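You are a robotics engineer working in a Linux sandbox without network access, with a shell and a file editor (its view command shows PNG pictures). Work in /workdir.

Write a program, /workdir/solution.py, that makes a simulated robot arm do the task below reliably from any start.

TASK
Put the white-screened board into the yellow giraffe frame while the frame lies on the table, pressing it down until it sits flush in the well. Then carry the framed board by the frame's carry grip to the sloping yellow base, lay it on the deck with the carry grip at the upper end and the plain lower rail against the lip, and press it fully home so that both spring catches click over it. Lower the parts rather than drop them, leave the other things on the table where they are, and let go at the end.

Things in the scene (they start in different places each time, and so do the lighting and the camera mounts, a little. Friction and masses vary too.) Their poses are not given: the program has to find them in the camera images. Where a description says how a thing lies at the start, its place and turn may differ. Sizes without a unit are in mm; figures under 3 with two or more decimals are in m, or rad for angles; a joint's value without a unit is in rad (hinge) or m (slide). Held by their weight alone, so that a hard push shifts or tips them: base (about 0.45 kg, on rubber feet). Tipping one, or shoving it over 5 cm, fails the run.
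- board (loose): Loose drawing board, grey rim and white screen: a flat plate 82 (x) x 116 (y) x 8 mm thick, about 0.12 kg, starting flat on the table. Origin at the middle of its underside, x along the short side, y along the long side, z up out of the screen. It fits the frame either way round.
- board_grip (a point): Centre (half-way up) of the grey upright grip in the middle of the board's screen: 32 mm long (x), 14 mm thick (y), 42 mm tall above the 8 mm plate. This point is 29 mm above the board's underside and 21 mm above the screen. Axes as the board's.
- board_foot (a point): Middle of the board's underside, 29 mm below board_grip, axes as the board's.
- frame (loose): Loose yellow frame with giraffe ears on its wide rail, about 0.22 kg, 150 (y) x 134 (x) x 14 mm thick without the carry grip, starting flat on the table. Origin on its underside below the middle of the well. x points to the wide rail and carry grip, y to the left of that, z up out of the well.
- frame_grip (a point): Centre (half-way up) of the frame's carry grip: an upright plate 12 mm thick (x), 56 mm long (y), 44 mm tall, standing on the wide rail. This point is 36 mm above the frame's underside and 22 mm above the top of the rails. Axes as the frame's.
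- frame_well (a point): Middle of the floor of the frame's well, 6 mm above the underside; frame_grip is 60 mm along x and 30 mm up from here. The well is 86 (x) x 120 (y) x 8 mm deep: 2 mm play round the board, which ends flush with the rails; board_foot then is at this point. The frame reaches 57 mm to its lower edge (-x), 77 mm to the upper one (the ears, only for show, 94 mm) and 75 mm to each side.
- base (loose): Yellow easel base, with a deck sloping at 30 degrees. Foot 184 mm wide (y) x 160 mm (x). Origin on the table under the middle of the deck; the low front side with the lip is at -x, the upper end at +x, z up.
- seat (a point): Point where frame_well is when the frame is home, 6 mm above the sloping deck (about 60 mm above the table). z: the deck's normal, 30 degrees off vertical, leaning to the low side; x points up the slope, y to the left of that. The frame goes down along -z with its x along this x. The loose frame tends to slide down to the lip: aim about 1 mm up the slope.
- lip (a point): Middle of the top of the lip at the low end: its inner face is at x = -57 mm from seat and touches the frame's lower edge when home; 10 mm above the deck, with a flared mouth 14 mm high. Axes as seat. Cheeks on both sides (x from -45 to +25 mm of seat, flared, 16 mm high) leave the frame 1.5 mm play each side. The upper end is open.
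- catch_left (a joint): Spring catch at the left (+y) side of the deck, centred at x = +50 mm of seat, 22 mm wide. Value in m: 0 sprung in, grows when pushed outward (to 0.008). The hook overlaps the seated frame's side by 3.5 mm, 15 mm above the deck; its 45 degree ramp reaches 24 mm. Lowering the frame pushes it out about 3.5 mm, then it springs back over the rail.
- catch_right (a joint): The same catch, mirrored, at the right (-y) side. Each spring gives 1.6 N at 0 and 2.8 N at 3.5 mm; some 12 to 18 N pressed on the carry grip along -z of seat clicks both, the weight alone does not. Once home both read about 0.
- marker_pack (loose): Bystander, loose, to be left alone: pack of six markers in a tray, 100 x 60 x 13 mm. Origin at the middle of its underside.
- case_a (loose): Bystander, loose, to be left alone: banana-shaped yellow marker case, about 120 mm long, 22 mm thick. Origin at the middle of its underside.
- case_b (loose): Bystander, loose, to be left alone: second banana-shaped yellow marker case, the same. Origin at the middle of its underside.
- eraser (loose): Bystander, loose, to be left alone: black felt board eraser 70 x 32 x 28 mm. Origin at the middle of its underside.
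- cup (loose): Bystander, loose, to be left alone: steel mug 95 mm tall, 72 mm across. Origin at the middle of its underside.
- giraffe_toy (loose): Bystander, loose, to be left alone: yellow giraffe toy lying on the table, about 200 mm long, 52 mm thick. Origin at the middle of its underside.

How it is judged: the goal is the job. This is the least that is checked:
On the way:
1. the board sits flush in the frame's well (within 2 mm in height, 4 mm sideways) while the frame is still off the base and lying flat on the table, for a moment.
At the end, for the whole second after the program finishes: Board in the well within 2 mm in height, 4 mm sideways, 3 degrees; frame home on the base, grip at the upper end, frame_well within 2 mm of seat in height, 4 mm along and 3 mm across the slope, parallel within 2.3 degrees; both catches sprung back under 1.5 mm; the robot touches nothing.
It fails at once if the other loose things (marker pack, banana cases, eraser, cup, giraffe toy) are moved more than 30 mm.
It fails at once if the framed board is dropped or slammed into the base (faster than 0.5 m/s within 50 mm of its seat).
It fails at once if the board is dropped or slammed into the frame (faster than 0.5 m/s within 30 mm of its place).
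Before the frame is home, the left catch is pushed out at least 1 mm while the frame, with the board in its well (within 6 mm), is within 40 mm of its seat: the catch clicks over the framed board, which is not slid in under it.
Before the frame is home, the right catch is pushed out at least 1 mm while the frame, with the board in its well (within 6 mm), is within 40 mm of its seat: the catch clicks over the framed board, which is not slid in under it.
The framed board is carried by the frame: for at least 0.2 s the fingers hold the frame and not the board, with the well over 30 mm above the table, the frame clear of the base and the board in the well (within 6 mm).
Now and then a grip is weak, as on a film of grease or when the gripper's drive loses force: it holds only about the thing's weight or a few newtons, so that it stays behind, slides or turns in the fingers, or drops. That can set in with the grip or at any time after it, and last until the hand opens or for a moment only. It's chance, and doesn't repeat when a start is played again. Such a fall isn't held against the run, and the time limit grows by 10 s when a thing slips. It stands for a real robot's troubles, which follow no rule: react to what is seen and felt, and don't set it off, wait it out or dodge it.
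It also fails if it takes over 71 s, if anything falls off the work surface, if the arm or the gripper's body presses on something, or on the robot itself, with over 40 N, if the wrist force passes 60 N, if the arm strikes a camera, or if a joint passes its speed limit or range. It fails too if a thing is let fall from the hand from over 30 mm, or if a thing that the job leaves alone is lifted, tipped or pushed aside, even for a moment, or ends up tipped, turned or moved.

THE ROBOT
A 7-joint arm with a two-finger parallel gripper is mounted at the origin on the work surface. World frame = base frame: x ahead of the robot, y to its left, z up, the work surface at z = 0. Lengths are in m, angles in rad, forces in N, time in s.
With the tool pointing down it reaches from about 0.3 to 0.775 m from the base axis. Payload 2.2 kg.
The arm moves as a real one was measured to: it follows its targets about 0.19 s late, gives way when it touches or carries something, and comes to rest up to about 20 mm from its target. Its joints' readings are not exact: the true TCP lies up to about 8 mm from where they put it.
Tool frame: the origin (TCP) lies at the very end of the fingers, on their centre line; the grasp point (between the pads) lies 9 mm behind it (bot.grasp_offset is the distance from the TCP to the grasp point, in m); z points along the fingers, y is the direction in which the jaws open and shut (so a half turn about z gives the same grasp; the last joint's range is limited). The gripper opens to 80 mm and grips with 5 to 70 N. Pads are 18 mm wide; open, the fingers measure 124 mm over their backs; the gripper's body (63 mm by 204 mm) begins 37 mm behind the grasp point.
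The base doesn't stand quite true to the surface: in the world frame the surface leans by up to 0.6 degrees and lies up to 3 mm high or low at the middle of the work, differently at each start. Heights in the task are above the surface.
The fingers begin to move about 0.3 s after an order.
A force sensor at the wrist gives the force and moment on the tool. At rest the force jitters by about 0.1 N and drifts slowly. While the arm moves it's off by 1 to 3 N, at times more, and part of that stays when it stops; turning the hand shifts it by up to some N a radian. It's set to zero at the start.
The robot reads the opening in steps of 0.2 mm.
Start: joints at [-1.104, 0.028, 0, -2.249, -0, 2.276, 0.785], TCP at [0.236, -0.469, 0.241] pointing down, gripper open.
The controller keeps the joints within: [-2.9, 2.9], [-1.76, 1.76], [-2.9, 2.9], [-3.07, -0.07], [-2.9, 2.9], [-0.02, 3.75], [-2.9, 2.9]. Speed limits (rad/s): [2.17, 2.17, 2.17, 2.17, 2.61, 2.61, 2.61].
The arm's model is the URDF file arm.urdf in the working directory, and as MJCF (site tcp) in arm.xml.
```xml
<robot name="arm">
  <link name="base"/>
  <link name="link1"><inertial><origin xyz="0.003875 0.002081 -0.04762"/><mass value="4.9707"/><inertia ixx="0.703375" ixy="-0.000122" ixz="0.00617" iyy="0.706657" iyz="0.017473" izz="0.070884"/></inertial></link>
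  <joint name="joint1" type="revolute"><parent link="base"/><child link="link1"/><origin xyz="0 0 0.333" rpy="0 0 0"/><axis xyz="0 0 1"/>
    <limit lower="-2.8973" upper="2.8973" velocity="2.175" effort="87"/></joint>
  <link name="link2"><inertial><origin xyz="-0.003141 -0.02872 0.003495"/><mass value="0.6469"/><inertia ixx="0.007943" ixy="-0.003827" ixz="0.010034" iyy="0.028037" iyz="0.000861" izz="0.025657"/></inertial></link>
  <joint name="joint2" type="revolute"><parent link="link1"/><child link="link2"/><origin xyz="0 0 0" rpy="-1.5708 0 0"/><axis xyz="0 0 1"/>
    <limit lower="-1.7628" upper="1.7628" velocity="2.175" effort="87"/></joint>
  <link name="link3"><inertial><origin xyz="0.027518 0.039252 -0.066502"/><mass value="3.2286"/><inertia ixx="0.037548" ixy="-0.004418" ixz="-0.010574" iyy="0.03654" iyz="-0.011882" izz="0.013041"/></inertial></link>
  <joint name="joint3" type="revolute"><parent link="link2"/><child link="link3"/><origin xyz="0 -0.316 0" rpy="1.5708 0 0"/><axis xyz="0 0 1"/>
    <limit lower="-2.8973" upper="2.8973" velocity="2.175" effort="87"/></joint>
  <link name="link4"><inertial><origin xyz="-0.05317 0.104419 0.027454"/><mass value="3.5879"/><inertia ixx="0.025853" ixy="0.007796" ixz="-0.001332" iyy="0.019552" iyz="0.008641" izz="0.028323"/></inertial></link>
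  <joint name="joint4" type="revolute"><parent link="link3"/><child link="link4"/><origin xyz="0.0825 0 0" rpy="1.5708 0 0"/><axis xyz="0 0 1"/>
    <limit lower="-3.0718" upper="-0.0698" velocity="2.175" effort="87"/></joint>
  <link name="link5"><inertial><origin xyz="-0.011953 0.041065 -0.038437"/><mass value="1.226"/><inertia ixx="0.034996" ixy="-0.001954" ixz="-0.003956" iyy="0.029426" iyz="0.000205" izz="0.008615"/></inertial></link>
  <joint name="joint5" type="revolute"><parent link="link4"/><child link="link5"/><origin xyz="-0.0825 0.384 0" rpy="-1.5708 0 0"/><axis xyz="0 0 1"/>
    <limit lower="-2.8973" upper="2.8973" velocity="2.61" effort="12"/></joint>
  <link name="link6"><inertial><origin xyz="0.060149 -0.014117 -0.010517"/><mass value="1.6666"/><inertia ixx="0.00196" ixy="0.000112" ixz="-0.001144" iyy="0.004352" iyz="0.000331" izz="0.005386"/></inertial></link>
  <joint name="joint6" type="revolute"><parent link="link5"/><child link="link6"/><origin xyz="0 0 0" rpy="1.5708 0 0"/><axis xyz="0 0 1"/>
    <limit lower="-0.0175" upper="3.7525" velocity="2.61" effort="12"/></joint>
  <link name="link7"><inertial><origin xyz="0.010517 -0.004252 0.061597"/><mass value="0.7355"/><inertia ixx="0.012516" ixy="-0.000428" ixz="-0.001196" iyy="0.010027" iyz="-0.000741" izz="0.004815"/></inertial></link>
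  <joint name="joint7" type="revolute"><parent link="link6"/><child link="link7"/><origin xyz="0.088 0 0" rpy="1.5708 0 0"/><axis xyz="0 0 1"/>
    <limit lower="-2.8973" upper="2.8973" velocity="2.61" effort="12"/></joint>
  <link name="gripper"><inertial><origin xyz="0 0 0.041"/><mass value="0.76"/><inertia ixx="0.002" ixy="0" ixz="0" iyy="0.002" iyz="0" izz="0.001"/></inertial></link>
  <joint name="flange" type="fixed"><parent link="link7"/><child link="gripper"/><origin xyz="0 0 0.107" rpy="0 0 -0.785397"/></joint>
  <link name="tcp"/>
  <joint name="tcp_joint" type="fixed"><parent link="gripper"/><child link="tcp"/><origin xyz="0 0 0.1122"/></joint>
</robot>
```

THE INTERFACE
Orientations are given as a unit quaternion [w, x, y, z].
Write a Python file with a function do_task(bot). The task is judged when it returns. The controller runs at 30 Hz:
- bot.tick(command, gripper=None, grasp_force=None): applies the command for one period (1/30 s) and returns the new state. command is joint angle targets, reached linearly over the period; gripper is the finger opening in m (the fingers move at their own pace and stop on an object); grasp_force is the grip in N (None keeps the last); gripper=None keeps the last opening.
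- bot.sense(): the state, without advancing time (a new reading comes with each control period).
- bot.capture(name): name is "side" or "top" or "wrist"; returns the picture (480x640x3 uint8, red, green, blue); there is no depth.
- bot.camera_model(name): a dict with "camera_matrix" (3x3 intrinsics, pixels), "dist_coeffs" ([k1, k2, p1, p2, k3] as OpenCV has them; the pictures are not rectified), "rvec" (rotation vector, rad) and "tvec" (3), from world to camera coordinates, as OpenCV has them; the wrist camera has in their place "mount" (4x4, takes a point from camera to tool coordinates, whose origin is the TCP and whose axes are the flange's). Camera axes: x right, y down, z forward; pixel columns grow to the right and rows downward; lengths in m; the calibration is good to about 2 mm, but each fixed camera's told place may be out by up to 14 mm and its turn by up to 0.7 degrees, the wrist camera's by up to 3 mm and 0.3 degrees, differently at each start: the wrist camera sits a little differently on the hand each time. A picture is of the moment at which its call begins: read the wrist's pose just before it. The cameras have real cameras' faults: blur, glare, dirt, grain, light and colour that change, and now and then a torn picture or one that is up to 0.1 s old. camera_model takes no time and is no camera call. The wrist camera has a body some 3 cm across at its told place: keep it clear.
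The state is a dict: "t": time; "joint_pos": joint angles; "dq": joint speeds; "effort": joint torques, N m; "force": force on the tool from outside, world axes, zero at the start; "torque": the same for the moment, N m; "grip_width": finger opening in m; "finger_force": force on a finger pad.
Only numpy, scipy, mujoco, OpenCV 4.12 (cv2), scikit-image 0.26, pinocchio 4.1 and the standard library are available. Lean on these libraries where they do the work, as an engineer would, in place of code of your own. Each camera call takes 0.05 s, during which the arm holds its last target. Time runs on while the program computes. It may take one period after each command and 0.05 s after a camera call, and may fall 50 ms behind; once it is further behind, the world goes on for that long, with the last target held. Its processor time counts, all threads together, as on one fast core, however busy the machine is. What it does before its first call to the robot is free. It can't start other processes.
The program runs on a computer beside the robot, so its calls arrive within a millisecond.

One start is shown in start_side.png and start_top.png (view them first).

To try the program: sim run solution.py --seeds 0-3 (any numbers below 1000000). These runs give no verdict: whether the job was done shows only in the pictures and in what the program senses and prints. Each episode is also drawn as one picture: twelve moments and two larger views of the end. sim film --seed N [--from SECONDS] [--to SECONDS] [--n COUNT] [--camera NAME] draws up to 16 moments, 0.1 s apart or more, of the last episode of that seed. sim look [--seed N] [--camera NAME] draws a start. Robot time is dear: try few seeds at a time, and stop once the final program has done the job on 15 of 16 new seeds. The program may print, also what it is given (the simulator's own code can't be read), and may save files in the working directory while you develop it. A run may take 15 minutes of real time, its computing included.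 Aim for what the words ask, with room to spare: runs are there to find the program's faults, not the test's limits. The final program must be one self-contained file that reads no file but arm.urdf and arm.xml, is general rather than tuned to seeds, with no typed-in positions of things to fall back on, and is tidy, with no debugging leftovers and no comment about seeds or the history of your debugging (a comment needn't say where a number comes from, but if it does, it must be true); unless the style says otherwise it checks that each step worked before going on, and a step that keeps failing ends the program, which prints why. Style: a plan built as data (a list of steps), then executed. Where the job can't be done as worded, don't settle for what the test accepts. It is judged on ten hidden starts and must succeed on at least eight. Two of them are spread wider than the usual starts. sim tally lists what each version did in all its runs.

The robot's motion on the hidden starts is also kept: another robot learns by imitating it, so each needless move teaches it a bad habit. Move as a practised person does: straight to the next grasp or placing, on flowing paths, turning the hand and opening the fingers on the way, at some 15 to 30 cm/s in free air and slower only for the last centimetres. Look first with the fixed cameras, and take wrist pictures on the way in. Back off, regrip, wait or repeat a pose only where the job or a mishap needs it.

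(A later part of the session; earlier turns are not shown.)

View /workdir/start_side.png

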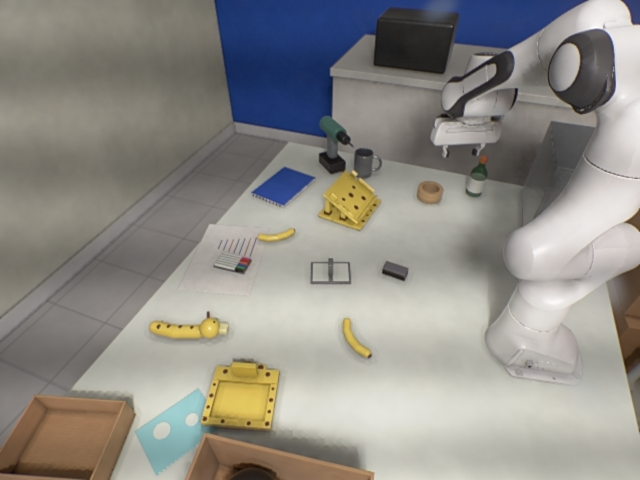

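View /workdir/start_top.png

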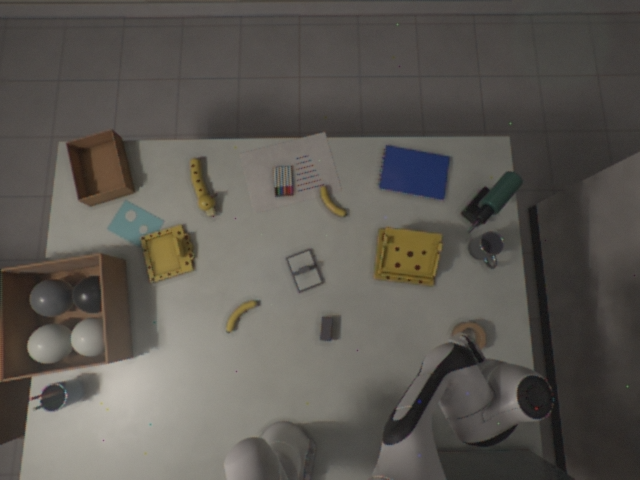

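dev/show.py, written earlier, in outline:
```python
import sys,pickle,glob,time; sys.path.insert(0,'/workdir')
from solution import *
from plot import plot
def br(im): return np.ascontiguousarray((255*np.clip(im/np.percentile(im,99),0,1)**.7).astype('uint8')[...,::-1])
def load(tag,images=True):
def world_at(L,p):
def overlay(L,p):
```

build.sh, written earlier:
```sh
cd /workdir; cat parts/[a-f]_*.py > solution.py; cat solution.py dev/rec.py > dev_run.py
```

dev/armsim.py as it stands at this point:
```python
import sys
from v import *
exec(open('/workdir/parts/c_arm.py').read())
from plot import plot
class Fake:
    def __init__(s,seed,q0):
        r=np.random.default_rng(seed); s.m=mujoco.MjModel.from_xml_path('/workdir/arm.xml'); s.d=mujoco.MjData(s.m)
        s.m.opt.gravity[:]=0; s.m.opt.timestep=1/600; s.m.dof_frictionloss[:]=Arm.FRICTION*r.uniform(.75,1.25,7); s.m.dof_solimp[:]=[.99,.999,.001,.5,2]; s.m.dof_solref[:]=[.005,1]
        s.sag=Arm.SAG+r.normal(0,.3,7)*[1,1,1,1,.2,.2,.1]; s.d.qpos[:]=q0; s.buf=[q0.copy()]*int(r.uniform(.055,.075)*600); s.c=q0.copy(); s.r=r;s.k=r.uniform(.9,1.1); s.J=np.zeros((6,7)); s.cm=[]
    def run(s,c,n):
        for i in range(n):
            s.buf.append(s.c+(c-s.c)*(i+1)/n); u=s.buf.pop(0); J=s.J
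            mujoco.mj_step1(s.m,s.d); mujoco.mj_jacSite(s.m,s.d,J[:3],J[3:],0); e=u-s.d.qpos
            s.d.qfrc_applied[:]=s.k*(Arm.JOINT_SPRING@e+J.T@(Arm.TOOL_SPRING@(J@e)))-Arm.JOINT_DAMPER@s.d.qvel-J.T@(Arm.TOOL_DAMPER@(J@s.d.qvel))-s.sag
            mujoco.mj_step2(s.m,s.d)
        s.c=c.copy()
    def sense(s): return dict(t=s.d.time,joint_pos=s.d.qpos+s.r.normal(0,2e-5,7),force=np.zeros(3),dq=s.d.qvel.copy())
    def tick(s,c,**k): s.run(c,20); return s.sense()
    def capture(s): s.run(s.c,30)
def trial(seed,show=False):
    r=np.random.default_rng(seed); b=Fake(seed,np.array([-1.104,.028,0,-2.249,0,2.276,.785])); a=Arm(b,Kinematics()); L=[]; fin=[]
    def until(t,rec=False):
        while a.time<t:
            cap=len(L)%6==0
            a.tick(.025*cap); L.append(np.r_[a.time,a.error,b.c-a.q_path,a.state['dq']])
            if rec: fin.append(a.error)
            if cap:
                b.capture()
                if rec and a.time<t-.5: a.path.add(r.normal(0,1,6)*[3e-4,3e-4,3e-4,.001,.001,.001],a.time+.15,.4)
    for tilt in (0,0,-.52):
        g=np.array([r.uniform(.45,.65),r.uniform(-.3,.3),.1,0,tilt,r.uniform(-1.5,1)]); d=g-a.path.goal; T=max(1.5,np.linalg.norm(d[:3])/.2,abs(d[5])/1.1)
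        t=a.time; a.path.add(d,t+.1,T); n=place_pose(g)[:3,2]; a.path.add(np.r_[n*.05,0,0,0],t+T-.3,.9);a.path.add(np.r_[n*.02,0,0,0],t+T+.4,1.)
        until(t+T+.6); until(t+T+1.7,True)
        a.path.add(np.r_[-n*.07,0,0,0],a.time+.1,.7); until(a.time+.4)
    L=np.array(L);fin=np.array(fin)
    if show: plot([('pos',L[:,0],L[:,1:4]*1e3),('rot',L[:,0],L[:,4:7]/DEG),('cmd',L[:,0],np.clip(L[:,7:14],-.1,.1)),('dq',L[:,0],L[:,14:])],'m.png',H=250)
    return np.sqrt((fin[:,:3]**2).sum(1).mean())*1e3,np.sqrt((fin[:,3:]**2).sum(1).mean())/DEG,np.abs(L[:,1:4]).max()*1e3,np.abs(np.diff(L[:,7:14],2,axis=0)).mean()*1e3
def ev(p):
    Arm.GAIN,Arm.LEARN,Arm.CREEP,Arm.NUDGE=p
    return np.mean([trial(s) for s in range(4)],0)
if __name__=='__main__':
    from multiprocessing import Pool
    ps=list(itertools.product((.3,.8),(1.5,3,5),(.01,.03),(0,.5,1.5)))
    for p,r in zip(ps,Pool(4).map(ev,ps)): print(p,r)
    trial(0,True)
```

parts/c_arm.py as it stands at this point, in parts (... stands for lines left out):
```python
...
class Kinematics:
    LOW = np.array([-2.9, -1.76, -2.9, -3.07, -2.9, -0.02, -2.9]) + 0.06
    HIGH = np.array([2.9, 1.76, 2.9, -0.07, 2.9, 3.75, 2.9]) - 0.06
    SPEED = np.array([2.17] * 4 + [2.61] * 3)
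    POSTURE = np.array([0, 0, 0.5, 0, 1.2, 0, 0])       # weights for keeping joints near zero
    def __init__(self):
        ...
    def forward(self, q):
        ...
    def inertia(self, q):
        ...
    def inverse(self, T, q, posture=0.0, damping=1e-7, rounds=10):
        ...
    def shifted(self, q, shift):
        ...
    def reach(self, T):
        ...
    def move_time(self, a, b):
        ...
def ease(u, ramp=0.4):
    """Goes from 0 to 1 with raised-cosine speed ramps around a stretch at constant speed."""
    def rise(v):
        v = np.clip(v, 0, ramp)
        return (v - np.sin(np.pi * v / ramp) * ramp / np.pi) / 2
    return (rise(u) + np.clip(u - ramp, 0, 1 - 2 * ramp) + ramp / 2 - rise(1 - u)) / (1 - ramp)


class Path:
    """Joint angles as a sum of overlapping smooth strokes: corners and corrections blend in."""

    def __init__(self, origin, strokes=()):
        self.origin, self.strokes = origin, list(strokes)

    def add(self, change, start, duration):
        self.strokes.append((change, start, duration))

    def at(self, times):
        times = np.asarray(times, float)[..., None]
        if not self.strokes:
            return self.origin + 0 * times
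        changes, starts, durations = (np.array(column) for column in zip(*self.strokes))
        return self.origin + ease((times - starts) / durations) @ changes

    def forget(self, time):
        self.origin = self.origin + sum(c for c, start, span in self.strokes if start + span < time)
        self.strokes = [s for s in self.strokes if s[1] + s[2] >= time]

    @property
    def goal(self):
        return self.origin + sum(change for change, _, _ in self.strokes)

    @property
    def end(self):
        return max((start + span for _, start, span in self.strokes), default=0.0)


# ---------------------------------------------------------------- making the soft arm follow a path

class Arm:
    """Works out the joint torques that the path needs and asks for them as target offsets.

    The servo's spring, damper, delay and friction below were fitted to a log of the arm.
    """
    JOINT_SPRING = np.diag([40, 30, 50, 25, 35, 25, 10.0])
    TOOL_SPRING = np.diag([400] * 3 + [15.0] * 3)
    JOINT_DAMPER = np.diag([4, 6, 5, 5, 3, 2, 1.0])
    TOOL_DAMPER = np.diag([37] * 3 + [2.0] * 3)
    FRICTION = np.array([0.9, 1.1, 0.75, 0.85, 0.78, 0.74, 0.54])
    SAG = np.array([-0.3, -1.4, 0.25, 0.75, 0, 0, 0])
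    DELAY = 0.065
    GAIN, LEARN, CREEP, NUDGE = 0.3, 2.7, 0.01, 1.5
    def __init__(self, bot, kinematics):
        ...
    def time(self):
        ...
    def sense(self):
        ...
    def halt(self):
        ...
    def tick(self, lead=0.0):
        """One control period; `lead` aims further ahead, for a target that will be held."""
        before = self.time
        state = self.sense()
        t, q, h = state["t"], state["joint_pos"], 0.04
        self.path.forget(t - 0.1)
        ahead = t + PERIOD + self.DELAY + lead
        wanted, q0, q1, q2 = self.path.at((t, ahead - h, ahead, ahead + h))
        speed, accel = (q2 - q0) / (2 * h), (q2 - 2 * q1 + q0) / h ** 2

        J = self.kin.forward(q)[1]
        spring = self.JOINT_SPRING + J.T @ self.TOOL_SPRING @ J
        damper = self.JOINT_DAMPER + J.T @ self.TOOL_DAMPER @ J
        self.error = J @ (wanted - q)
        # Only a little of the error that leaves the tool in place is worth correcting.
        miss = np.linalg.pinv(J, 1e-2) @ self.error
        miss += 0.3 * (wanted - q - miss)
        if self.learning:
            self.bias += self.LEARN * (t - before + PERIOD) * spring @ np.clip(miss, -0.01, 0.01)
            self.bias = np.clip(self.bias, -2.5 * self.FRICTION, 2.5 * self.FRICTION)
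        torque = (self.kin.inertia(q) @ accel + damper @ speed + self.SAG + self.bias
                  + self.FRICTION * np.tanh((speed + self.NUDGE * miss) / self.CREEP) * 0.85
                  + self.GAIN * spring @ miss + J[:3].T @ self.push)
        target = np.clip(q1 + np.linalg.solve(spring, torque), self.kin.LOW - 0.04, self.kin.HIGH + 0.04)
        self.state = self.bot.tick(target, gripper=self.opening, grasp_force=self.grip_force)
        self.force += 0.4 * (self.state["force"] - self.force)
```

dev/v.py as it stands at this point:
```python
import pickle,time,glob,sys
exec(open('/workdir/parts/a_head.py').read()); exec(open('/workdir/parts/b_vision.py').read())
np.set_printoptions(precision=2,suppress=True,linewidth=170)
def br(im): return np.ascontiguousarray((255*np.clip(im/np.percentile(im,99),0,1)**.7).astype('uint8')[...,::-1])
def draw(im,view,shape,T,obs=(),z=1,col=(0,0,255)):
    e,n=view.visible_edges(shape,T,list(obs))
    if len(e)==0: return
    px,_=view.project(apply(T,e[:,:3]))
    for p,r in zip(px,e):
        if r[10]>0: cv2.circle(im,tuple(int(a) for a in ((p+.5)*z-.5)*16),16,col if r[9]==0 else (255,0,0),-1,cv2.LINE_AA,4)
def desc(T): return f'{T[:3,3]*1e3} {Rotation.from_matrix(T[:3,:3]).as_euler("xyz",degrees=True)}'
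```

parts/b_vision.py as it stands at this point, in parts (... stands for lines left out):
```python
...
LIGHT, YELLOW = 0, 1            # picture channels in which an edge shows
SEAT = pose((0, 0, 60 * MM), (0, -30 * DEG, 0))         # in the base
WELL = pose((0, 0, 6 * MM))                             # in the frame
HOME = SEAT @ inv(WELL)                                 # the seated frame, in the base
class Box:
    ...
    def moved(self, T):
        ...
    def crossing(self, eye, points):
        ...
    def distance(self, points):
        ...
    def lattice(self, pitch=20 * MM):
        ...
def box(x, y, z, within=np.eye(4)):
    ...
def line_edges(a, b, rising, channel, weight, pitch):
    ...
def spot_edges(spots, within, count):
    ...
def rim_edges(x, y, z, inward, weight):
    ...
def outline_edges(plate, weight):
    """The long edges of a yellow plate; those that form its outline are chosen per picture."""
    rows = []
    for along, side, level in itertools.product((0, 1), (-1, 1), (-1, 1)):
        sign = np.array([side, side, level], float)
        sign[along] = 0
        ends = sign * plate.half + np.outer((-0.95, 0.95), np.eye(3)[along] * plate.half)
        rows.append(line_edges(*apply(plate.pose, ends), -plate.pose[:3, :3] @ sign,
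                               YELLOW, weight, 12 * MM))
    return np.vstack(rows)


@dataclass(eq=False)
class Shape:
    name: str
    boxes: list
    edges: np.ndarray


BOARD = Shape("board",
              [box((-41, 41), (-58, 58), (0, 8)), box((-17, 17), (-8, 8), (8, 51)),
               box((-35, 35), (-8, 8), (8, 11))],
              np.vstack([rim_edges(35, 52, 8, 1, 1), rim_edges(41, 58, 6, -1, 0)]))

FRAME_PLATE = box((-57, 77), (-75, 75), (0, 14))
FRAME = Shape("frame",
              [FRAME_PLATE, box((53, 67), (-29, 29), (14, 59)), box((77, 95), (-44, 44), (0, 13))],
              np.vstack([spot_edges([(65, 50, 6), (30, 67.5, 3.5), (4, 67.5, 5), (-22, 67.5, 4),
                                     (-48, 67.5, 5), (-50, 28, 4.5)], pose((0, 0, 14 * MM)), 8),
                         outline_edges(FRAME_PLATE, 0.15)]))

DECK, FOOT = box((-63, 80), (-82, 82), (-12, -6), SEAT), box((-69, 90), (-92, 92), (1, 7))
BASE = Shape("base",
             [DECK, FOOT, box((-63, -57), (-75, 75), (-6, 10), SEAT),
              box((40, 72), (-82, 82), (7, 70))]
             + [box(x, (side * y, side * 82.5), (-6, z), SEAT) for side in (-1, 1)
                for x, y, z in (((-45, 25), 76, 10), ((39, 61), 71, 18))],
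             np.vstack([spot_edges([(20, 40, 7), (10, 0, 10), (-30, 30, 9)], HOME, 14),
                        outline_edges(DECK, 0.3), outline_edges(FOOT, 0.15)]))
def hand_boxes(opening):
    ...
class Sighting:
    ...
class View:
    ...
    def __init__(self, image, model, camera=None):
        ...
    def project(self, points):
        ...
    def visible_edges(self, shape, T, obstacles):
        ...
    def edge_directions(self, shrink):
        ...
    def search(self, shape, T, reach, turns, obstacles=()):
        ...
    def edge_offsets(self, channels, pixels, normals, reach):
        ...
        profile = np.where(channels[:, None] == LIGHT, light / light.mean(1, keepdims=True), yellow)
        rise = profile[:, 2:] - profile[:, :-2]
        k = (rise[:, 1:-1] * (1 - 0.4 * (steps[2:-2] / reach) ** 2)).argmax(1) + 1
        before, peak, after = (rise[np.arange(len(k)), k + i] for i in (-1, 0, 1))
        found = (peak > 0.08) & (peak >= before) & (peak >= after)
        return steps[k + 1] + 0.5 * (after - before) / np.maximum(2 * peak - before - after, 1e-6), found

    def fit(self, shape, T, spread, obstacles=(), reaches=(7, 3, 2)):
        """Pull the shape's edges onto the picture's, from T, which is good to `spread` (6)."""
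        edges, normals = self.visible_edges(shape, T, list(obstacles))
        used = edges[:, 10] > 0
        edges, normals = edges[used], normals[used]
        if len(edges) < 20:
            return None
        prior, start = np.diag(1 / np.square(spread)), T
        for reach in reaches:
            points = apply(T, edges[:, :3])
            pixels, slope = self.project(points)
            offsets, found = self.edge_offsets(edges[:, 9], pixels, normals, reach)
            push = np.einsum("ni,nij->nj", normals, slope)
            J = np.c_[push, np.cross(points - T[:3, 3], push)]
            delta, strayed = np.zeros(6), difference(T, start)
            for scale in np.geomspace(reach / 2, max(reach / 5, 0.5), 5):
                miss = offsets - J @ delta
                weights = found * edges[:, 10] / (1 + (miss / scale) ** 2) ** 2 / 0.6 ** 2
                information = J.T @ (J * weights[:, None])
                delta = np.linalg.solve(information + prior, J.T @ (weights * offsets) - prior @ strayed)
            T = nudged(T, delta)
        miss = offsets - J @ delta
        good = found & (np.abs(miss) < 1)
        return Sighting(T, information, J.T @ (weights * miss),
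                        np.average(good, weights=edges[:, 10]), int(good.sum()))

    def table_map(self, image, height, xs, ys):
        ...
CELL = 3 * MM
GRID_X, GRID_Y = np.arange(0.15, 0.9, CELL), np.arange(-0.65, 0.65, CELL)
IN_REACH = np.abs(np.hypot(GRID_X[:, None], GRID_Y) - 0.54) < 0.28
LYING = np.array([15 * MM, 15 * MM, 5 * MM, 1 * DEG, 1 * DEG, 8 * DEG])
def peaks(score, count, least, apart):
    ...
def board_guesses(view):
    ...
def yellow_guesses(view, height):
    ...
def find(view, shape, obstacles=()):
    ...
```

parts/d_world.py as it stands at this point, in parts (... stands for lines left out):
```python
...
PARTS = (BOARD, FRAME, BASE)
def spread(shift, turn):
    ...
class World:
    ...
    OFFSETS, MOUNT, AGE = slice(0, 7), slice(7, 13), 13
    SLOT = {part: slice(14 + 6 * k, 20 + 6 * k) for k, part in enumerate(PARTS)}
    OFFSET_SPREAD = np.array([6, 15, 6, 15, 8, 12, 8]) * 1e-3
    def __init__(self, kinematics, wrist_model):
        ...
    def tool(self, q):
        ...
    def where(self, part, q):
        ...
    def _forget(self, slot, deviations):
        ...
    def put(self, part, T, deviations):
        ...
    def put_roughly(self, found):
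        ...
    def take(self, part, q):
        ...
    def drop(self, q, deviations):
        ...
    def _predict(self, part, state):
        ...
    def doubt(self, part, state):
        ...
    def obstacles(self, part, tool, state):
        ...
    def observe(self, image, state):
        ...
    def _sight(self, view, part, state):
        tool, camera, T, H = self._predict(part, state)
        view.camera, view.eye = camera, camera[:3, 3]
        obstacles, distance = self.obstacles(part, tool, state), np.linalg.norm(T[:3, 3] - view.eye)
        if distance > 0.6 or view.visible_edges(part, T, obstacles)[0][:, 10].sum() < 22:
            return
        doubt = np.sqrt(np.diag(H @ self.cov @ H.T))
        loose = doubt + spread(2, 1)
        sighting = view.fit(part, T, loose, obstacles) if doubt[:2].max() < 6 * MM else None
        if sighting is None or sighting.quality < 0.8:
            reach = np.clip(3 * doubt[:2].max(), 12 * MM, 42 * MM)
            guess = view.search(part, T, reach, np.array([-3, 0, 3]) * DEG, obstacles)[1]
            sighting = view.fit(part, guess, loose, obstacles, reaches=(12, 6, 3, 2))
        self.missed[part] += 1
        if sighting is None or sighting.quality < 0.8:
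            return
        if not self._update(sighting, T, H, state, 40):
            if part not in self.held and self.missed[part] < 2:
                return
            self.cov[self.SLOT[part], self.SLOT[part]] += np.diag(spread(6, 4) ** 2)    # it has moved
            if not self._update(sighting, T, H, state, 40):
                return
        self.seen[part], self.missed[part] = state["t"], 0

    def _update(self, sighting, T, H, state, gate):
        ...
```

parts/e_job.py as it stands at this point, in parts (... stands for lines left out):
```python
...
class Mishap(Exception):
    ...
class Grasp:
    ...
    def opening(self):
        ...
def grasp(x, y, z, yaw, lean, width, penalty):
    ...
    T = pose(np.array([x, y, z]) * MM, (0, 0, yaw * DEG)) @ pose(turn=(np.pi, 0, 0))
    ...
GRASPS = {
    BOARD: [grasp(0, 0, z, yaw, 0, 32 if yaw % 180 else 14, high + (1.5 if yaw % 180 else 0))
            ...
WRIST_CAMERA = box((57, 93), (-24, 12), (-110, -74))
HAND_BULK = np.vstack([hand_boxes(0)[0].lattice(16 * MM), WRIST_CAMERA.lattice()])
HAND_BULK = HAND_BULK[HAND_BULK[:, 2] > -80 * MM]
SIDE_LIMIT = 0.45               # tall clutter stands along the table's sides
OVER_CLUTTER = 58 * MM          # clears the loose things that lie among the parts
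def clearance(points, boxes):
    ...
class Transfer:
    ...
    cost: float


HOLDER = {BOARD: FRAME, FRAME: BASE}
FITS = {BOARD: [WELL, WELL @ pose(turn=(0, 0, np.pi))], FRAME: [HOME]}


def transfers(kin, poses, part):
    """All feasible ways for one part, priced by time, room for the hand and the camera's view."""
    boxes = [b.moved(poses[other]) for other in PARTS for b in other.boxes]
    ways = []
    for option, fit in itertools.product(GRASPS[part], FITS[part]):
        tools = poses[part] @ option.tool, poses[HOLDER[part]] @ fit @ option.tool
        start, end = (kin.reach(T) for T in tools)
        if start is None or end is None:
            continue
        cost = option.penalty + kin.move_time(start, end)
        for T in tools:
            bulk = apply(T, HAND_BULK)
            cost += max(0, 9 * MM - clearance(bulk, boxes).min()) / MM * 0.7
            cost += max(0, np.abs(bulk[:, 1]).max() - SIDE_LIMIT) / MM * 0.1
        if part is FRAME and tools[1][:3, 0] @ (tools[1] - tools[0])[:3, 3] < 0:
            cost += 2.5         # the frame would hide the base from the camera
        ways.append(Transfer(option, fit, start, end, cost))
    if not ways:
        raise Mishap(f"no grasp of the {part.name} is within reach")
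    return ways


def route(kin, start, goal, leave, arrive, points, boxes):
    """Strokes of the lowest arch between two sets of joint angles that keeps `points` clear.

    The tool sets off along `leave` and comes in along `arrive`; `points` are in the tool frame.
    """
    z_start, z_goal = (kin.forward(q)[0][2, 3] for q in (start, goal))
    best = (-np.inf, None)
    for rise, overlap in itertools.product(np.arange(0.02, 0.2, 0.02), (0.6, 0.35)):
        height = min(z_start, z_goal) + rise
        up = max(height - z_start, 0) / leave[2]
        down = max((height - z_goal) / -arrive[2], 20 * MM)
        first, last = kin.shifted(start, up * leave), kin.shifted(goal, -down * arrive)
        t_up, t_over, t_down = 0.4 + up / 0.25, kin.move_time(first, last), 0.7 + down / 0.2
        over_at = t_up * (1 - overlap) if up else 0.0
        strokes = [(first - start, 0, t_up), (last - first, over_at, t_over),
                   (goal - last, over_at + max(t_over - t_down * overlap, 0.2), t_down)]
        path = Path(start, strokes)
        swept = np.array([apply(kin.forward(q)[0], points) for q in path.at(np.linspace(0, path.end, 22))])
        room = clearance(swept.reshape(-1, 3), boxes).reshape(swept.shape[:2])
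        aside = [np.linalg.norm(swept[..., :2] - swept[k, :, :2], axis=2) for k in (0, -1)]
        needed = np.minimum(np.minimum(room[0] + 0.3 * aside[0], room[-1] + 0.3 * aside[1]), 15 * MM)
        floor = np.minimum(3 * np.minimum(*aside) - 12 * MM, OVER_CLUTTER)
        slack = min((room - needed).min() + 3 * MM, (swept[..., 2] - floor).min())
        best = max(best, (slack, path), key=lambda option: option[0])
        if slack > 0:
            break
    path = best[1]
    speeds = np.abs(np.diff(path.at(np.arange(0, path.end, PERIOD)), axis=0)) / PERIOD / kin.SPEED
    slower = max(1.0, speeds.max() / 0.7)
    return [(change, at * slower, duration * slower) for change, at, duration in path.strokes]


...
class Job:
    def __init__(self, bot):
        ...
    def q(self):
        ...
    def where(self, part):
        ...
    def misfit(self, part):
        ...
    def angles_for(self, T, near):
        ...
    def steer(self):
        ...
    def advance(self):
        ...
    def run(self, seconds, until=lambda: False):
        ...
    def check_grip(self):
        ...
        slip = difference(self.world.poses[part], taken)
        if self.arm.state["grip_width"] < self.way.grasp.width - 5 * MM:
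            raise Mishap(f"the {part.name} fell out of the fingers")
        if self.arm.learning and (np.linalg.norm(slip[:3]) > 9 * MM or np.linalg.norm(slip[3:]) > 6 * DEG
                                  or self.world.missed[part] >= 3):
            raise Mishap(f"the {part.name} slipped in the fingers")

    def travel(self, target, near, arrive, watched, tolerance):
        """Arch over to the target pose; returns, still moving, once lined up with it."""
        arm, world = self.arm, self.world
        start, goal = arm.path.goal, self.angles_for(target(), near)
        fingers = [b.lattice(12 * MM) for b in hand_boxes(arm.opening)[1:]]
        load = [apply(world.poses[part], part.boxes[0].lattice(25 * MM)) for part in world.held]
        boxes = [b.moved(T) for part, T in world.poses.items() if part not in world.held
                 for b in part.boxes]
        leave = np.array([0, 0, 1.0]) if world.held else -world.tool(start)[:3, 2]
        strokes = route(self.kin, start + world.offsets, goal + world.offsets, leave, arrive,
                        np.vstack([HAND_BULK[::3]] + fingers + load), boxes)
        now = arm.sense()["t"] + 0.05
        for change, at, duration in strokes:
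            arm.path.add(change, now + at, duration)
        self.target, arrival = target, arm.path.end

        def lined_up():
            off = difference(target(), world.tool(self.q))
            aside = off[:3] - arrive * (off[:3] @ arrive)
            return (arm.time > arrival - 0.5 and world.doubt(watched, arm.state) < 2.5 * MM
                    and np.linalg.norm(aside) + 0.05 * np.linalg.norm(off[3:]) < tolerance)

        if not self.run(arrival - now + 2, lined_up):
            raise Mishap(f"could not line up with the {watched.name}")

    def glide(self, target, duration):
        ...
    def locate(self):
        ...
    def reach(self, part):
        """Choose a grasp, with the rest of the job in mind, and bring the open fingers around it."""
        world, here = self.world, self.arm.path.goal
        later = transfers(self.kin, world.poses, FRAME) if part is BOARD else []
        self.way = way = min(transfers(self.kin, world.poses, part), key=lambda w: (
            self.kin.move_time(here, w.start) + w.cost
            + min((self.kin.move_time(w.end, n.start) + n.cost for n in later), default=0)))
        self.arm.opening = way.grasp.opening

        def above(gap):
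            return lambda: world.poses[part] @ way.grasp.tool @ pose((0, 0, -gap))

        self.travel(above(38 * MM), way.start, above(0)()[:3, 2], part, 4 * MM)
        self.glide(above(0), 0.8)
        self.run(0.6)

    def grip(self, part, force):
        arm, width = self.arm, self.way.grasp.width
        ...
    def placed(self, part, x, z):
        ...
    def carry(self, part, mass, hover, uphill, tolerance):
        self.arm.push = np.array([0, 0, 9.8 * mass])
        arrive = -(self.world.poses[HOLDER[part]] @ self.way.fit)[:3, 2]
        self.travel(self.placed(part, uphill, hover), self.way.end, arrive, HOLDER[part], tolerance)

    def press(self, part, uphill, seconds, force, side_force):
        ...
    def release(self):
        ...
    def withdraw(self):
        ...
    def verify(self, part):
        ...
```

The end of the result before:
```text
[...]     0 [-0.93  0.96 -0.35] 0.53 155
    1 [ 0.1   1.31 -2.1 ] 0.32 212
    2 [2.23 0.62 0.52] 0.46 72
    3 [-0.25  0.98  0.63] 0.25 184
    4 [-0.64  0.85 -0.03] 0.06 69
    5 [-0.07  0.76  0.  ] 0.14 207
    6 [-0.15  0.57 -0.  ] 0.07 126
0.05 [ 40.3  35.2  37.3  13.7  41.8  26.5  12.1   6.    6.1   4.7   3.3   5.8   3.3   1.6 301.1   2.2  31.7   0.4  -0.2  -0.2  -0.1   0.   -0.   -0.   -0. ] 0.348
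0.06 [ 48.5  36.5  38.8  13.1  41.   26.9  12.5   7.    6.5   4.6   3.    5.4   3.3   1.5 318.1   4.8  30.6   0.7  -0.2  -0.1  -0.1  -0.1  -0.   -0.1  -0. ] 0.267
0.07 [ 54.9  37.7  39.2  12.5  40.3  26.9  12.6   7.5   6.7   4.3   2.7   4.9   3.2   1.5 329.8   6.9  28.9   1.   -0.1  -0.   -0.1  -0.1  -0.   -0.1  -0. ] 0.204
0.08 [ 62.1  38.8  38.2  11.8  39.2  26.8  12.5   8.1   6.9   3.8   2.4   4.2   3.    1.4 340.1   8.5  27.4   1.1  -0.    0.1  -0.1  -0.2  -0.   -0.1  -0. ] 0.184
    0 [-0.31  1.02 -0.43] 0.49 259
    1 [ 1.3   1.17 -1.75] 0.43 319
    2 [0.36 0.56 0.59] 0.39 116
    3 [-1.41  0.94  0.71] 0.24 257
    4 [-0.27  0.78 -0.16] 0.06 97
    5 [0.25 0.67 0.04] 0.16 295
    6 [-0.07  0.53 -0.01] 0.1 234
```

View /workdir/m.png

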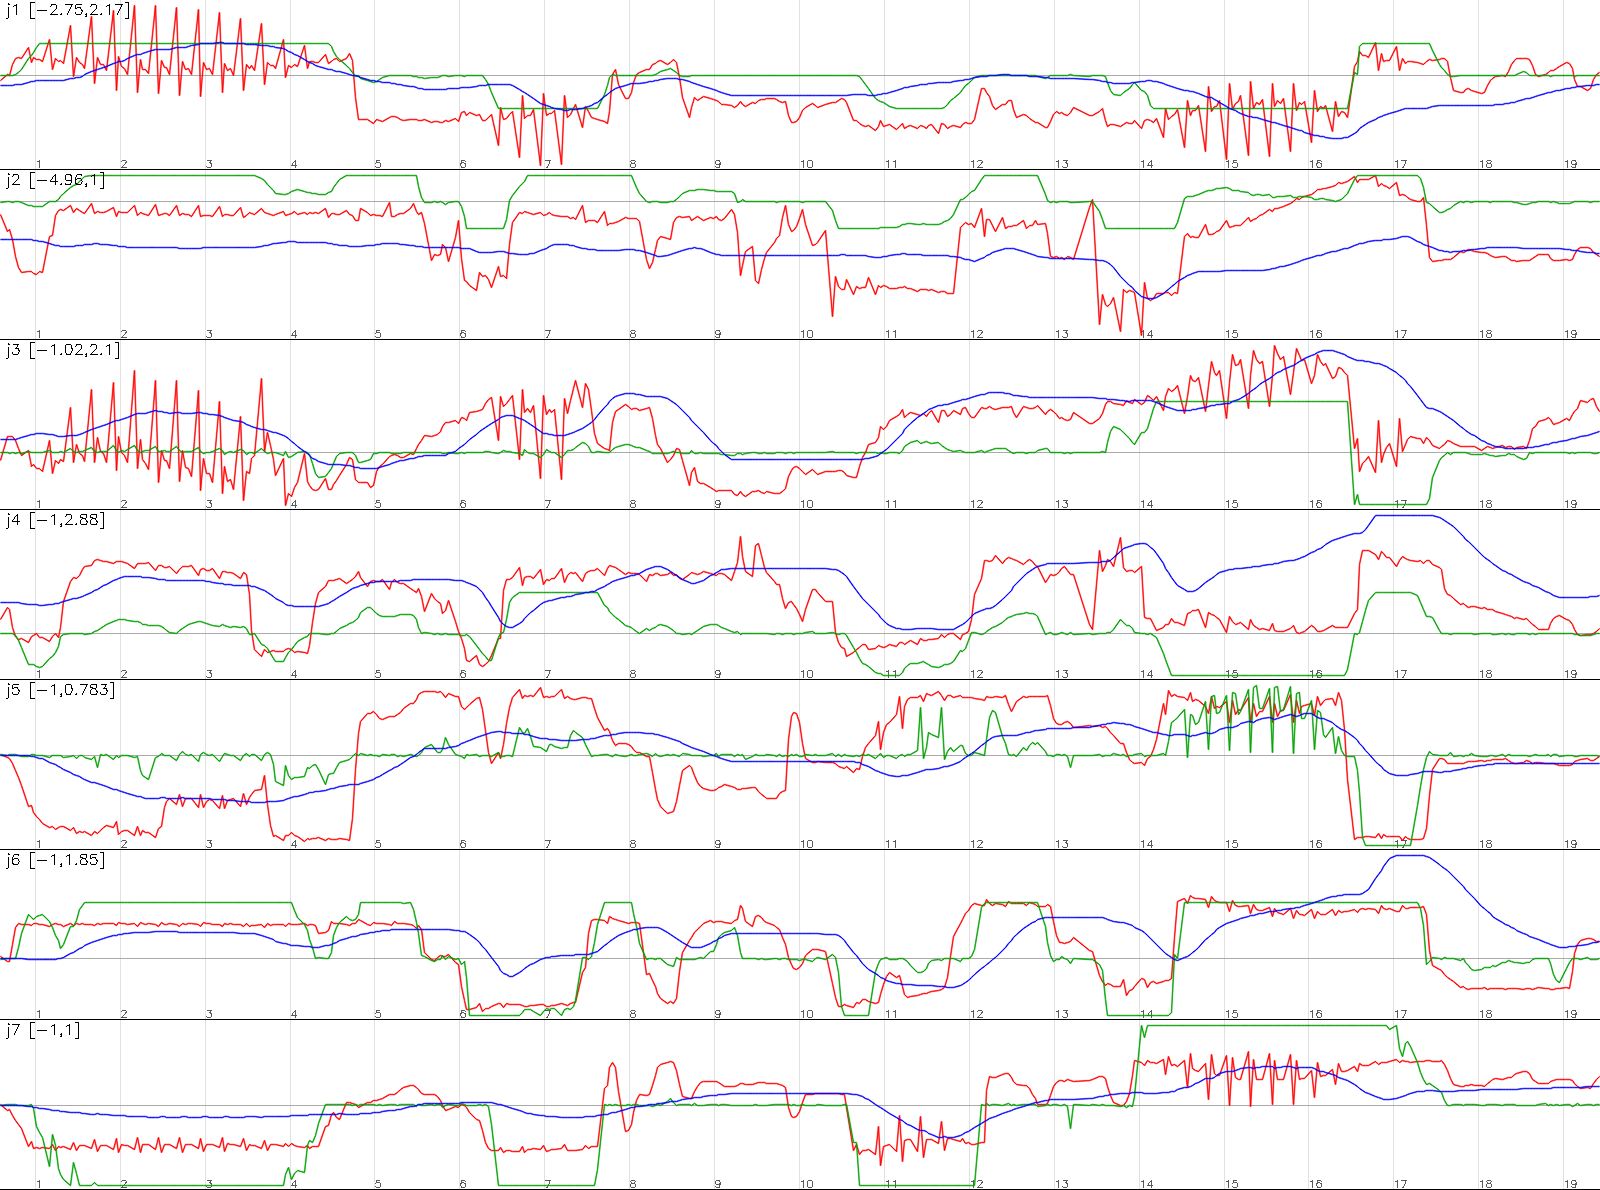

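```bash
cd /workdir; cat > dev/ident4.py <<'E'
from show import *
from scipy.optimize import least_squares
from scipy.signal import lfilter
data=[]
for tag in sys.argv[1:]:
  L=load(tag,False);T=L['ticks'];g=lambda k:np.array([x[k] for x in T]);t,q,dq,ef,c=g('t'),g('joint_pos'),g('dq'),g('effort'),g('cmd')
  tc=np.c_[t-1/30+1e-6,t].ravel(); cc=np.stack([np.vstack([c[:1],c[:-1]]),c],1).reshape(-1,7)
  M,D=kin.model,kin.data;G=[];Js=[];Z=[]
  for i in range(len(t)):
    X,J=kin.forward(q[i]);Js.append(J);Z.append(X[:3,2]);D.qvel[:]=dq[i];mujoco.mj_forward(M,D);G.append(D.qfrc_bias.copy())
  tf=np.arange(0,t[-1],.002);cf=np.array([np.interp(tf,tc,cc[:,j]) for j in range(7)]).T
  data.append((t,q,dq,ef-G,tf,cf,np.array(Js),np.array(Z)))
def f(p,show=False):
  R=[]
  for t,q,dq,tau,tf,cf,Js,Z in data:
    a=np.exp(-.002/abs(p[2]));cl=lfilter([1-a],[1,-a],cf-cf[0],axis=0)+cf[0]
    e=np.array([np.interp(t-p[0],tf,cl[:,j]) for j in range(7)]).T-q
    Jv=Js[:,:3]+np.cross(Js[:,3:],(Z*p[1])[:,:,None],axis=1);Jw=Js[:,3:]
    m=lambda J,x:np.einsum('nij,nik,nk->nj',J,J,x)[:,:,None];I=np.eye(7)
    A=np.concatenate([e[:,:,None]*I,-dq[:,:,None]*I,m(Jv,e),m(Jw,e),-m(Jv,dq),-m(Jw,dq),np.tile(I,(len(t),1,1))],2).reshape(-1,25)
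    x=np.linalg.lstsq(A,tau.ravel(),rcond=None)[0];R.append(A@x-tau.ravel())
    if show: print(np.round(x,1),R[-1].reshape(-1,7).std(0))
  return np.concatenate(R)
s=least_squares(f,[.06,-.1,.015],x_scale=.01,diff_step=1e-2);print(s.x*1e3);f(s.x,True)
E
python dev/ident4.py 08a7a 0637d f0751
cat > dev/dbg.py <<'E'
from show import *
L=load(sys.argv[1]);part=N[sys.argv[2]]
for p in L['pics']:
  if 'poses' in p and float(sys.argv[3])<=p['t']<=float(sys.argv[4]):
    w=world_at(L,p);st=p['state'];tool,cam,T,H=w._predict(part,st);v=View(np.array(p['im']),w.model,cam);obs=w.obstacles(part,tool,st)
    f=v.fit(part,T,spread(3,2),obs)
    if not f: print(p['t'],'none');continue
    print(round(p['t'],2),round(f.quality,2),f.count,difference(f.pose,T)/spread(1,1),p['missed'])
    im=cv2.resize(br(np.array(p['im'])),None,fx=2.5,fy=2.5);e,n=v.visible_edges(part,f.pose,obs);px,_=v.project(apply(f.pose,e[:,:3]));off,ok=v.edge_offsets(e[:,9],px,n,2)
    for u,o,k,r in zip(px,off,ok,e):
        if r[10]>0: cv2.circle(im,tuple(int(a) for a in (u+.5)*2.5),2,(0,255,0) if k and abs(o)<1 else (255,0,0) if k else (0,0,255),-1)
cv2.imwrite('m.png',im)
E
python dev/dbg.py 0637d frame 10 13
```

View /workdir/m.png

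```text
[  76.61 -105.03    0.56]
[ 39.9  28.1  53.2  24.1  37.1  27.3  10.    5.2   6.    6.5   5.9   3.2   2.7   1.  419.2  14.3  37.3   1.9   0.    0.2   0.    0.   -0.   -0.   -0. ] [0.16 0.09 0.11 0.16 0.07 0.05 0.05]
[ 36.8  27.9  52.2  27.5  34.8  26.7  10.3   4.8   6.3   5.6   5.8   1.    2.5   0.9 401.3  13.6  37.4   2.   -0.3   0.1  -0.1  -0.2   0.   -0.1  -0. ] [0.21 0.2  0.2  0.15 0.04 0.06 0.04]
[ 42.8  28.4  49.7  26.   33.4  25.1   9.3   5.7   6.    5.9   5.4   2.7   2.4   1.  402.2  16.5  35.7   2.1  -0.2   0.1  -0.2  -0.1  -0.   -0.1  -0. ] [0.08 0.12 0.09 0.12 0.04 0.05 0.03]
10.07 0.78 78 [ 0.22 -0.24 -0.15 -0.79 -0.35 -0.01] {'board': 0, 'frame': 0, 'base': 0}
10.32 0.92 94 [-0.41 -0.12 -0.91 -0.59 -0.51 -0.12] {'board': 0, 'frame': 0, 'base': 0}
10.57 0.63 77 [-0.44  0.53 -0.93 -0.29 -0.77 -0.08] {'board': 0, 'frame': 1, 'base': 0}
10.82 0.74 86 [-0.83 -0.07 -1.52 -0.97 -0.98 -0.13] {'board': 0, 'frame': 2, 'base': 0}
11.07 0.41 42 [-2.32  0.95 -2.63  0.16  0.02 -0.43] {'board': 1, 'frame': 3, 'base': 0}
11.32 0.87 70 [ 0.12 -0.1  -0.31 -0.33 -0.09 -0.  ] {'board': 0, 'frame': 0, 'base': 0}
11.57 0.84 56 [ 0.83 -0.35 -0.63 -0.5  -0.4  -0.19] {'board': 0, 'frame': 0, 'base': 0}
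11.82 0.81 53 [ 3.69  0.6  -7.08 -0.64 -0.18  0.05] {'board': 0, 'frame': 1, 'base': 0}
12.07 0.69 34 [ 1.27 -0.44 -0.05 -0.46 -0.21 -0.27] {'board': 0, 'frame': 2, 'base': 0}
12.49 0.73 36 [ 0.94 -0.18  0.05 -0.4   0.06 -0.22] {'board': 0, 'frame': 1, 'base': 0}
12.72 0.69 35 [ 0.94 -0.19 -0.02 -0.4   0.1  -0.25] {'board': 0, 'frame': 2, 'base': 0}
12.97 0.81 40 [ 0.73 -0.19 -0.32 -0.57  0.38 -0.28] {'board': 0, 'frame': 3, 'base': 0}
```

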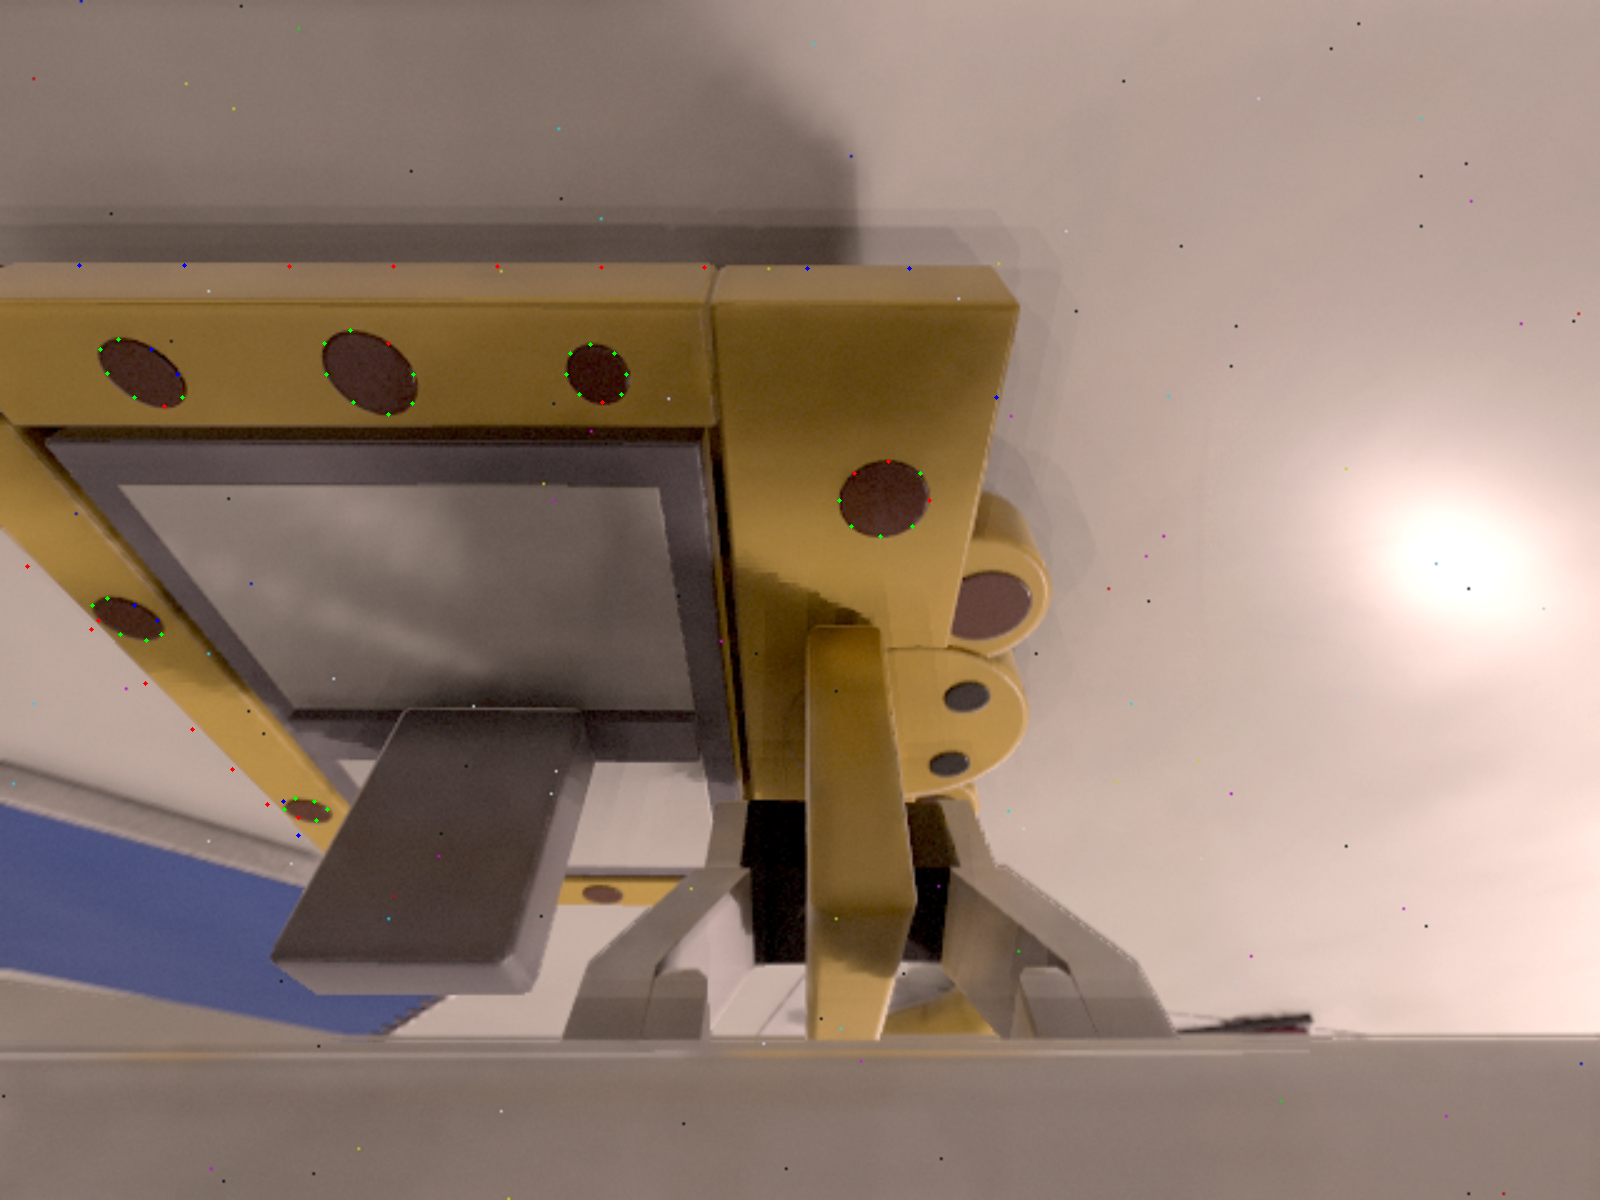

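```bash
cd /workdir; python - <<'E'
def sub(p,*pairs):
    s=open(p).read()
    for a,b in pairs:
        assert a in s,(p,a); s=s.replace(a,b)
    open(p,'w').write(s)
open('dev/sub.py','w').write('''def sub(p,*pairs):
    p='/workdir/parts/'+p; s=open(p).read()
    for a,b in pairs:
        assert a in s,(p,a); s=s.replace(a,b)
    open(p,'w').write(s)
''')
sub('parts/c_arm.py',("DELAY = 0.065","DELAY = 0.077"),("TOOL_SPRING","FLANGE_SPRING"),("TOOL_DAMPER","FLANGE_DAMPER"),
("""        J = self.kin.forward(q)[1]
        spring = self.JOINT_SPRING + J.T @ self.FLANGE_SPRING @ J
        damper = self.JOINT_DAMPER + J.T @ self.FLANGE_DAMPER @ J
""","""        tool, J = self.kin.forward(q)
        flange = carried(np.eye(3), -0.1122 * tool[:3, 2]) @ J
        spring = self.JOINT_SPRING + flange.T @ self.FLANGE_SPRING @ flange
        damper = self.JOINT_DAMPER + flange.T @ self.FLANGE_DAMPER @ flange
"""),("[0.9, 1.1, 0.75, 0.85, 0.78, 0.74, 0.54]","[0.95, 1.15, 0.7, 0.88, 0.78, 0.72, 0.55]"),("[-0.3, -1.4, 0.25, 0.75, 0, 0, 0]","[-0.3, -1.5, 0.3, 0.75, 0, 0, 0]"),("self.CREEP) * 0.85","self.CREEP) * 0.92"))
sub('parts/b_vision.py',("(30, 67.5, 3.5)","(30.2, 67.5, 3.5)"),("outline_edges(FRAME_PLATE, 0.15)","outline_edges(FRAME_PLATE, 0)"),("YELLOW, weight, 12 * MM","YELLOW, weight, 6 * MM if weight else 12 * MM"),
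("reaches=(7, 3, 2)","reaches=(8, 4, 3)"),("np.abs(miss) < 1)","np.abs(miss) < 1.5)"),("outline_edges(DECK, 0.3), outline_edges(FOOT, 0.15)","outline_edges(DECK, 0.25), outline_edges(FOOT, 0.15)"))
sub('parts/d_world.py',("reaches=(12, 6, 3, 2)","reaches=(12, 6, 3)"),("[0][:, 10].sum() < 22","[0][:, 10].sum() < (6 if part is BASE else 22)"))
sub('parts/e_job.py',
("""        if part is FRAME and tools[1][:3, 0] @ (tools[1] - tools[0])[:3, 3] < 0:
            cost += 2.5         # the frame would hide the base from the camera
""",""),
("        cost = option.penalty + kin.move_time(start, end)\n","""        run_in = RUN_IN[part] @ (poses[HOLDER[part]] @ fit)[:3, :3].T * (1, 1, 1)
        run_in = run_in_for(part, poses[HOLDER[part]] @ fit, option)
        cost = option.penalty + kin.move_time(start, kin.shifted(end, -run_in))
""".split('\n',1)[1]),
("def transfers(",'''def run_in_for(part, final, option):
    """The last stroke before the part is lowered to its `final` pose.

    The frame hides the deck once it is over it, so it comes in from the side, camera first.
    """
    if part is BOARD:
        return final[:3, :3] @ (0, 0, -20 * MM)
    return final[:3, :3] @ (0, np.sign(option.tool[1, 0]) * 125 * MM, -25 * MM)


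def transfers('''),
("leave, arrive, points, boxes):","leave, run_in, points, boxes):"),
("comes in along `arrive`;","ends with the shift `run_in`;"),
("""        down = max((height - z_goal) / -arrive[2], 20 * MM)
        first, last = kin.shifted(start, up * leave), kin.shifted(goal, -down * arrive)
        t_up, t_over, t_down = 0.4 + up / 0.25, kin.move_time(first, last), 0.7 + down / 0.2
""","""        down = np.r_[run_in[:2], min(z_goal - height, run_in[2])]
        first, last = kin.shifted(start, up * leave), kin.shifted(goal, -down)
        t_up, t_over = 0.4 + up / 0.25, kin.move_time(first, last)
        t_down = 0.7 + np.linalg.norm(down) / 0.2
"""),
("max(t_over - t_down * overlap, 0.2)","max(t_over - 0.9 * overlap, 0.2)"),
("near, arrive, watched, tolerance):","near, run_in, arrive, watched, tolerance):"),("leave, arrive,\n","leave, run_in,\n"),
("        self.travel(above(38 * MM), way.start, above(0)()[:3, 2], part","        axis = above(0)()[:3, 2]\n        self.travel(above(38 * MM), way.start, axis * 20 * MM, axis, part"),
("""        arrive = -(self.world.poses[HOLDER[part]] @ self.way.fit)[:3, 2]
        self.travel(self.placed(part, uphill, hover), self.way.end, arrive, HOLDER[part], tolerance)""","""        final = self.world.poses[HOLDER[part]] @ self.way.fit
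        self.travel(self.placed(part, uphill, hover), self.way.end, run_in_for(part, final, self.way.grasp),
                    -final[:3, 2], HOLDER[part], tolerance)"""))
sub('parts/f_plan.py',("hover=32","hover=34"))
E
sh dev/build.sh; sim run dev_run.py --seeds 1-3
```

```text
seed 1: ran (21.82 s, 0.72 s of it while the program computed)
  peaks (forces smoothed over 0.04 s; joint_speed as a share of its limit): {'wrist_N': 20.49, 'joint_speed': 0.79}
  printed:
    0.0 locate
    0.0 reach
    4.38 grip
    4.98 carry
    6.88 press
    8.42 verify
    8.42 board [-0.32  0.    0.37  0.18 -0.13  0.06] -inf 6.91
    8.42 release
    8.87 reach
    11.05 verify
    11.05 board [-0.4   0.13  0.62 -0.13  0.06 -0.05] -inf 6.45
    11.05 grip
    11.63 carry
    15.82 press
    19.01 verify
    19.01 frame [-0.69 -2.55 -5.   -0.2   1.5  -0.29] 18.9 0.29
    19.01 release
    19.46 withdraw
    20.46 verify
    20.46 frame [-1.09 -1.7  -4.46  0.9   2.38 -0.28] 20.3 0.34
    20.46 verify
    20.46 board [-1.05 -1.2   1.81 -0.21 -0.94  0.05] 20.3 0.34
    log 08a7a
seed 2: ran (22.6 s, 0.73 s of it while the program computed)
  peaks (forces smoothed over 0.04 s; joint_speed as a share of its limit): {'wrist_N': 22.85, 'joint_speed': 0.78}
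  printed:
    0.0 locate
    0.0 reach
    5.31 grip
    5.91 carry
    8.31 press
    9.74 verify
    9.74 board [ 0.93  0.45  0.47 -0.02 -0.04 -0.09] 2.9 2.29
    9.74 release
    10.19 reach
    12.39 verify
    12.39 board [ 1.02  0.2   0.59  0.35 -0.21 -0.17] 2.9 1.82
    12.39 grip
    12.97 carry
    17.05 press
    19.8 verify
    19.8 frame [-2.02  0.43 -3.93  0.75  1.45 -0.25] 19.7 0.23
    19.8 release
    20.25 withdraw
    21.25 verify
    21.25 frame [-2.04  0.4  -3.7   0.93  1.65 -0.32] 21.1 0.32
    21.25 verify
    21.25 board [1.17 1.27 1.59 0.27 0.93 0.1 ] 21.1 0.32
    log f0751
seed 3: ran (15.91 s, 0.69 s of it while the program computed)
  peaks (forces smoothed over 0.04 s; joint_speed as a share of its limit): {'wrist_N': 22.96, 'joint_speed': 0.74}
  printed:
    0.0 locate
    0.0 reach
    3.84 grip
    4.44 carry
    6.69 press
    8.12 verify
    8.12 board [ 0.1  -0.59  0.29 -0.17 -0.02  0.13] -inf 7.04
    8.12 release
    8.57 reach
    10.76 verify
    10.76 board [-0.1  -0.77  0.48  0.32  0.24  0.12] -inf 6.5
    10.76 grip
    11.34 carry
    the hand ran into something
    log 0637d
seed 1 drawn, picture: /workdir/pics/film_20_1.png
seed 2 drawn, picture: /workdir/pics/film_20_2.png
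seed 3 drawn, picture: /workdir/pics/film_20_3.png
3 run
```

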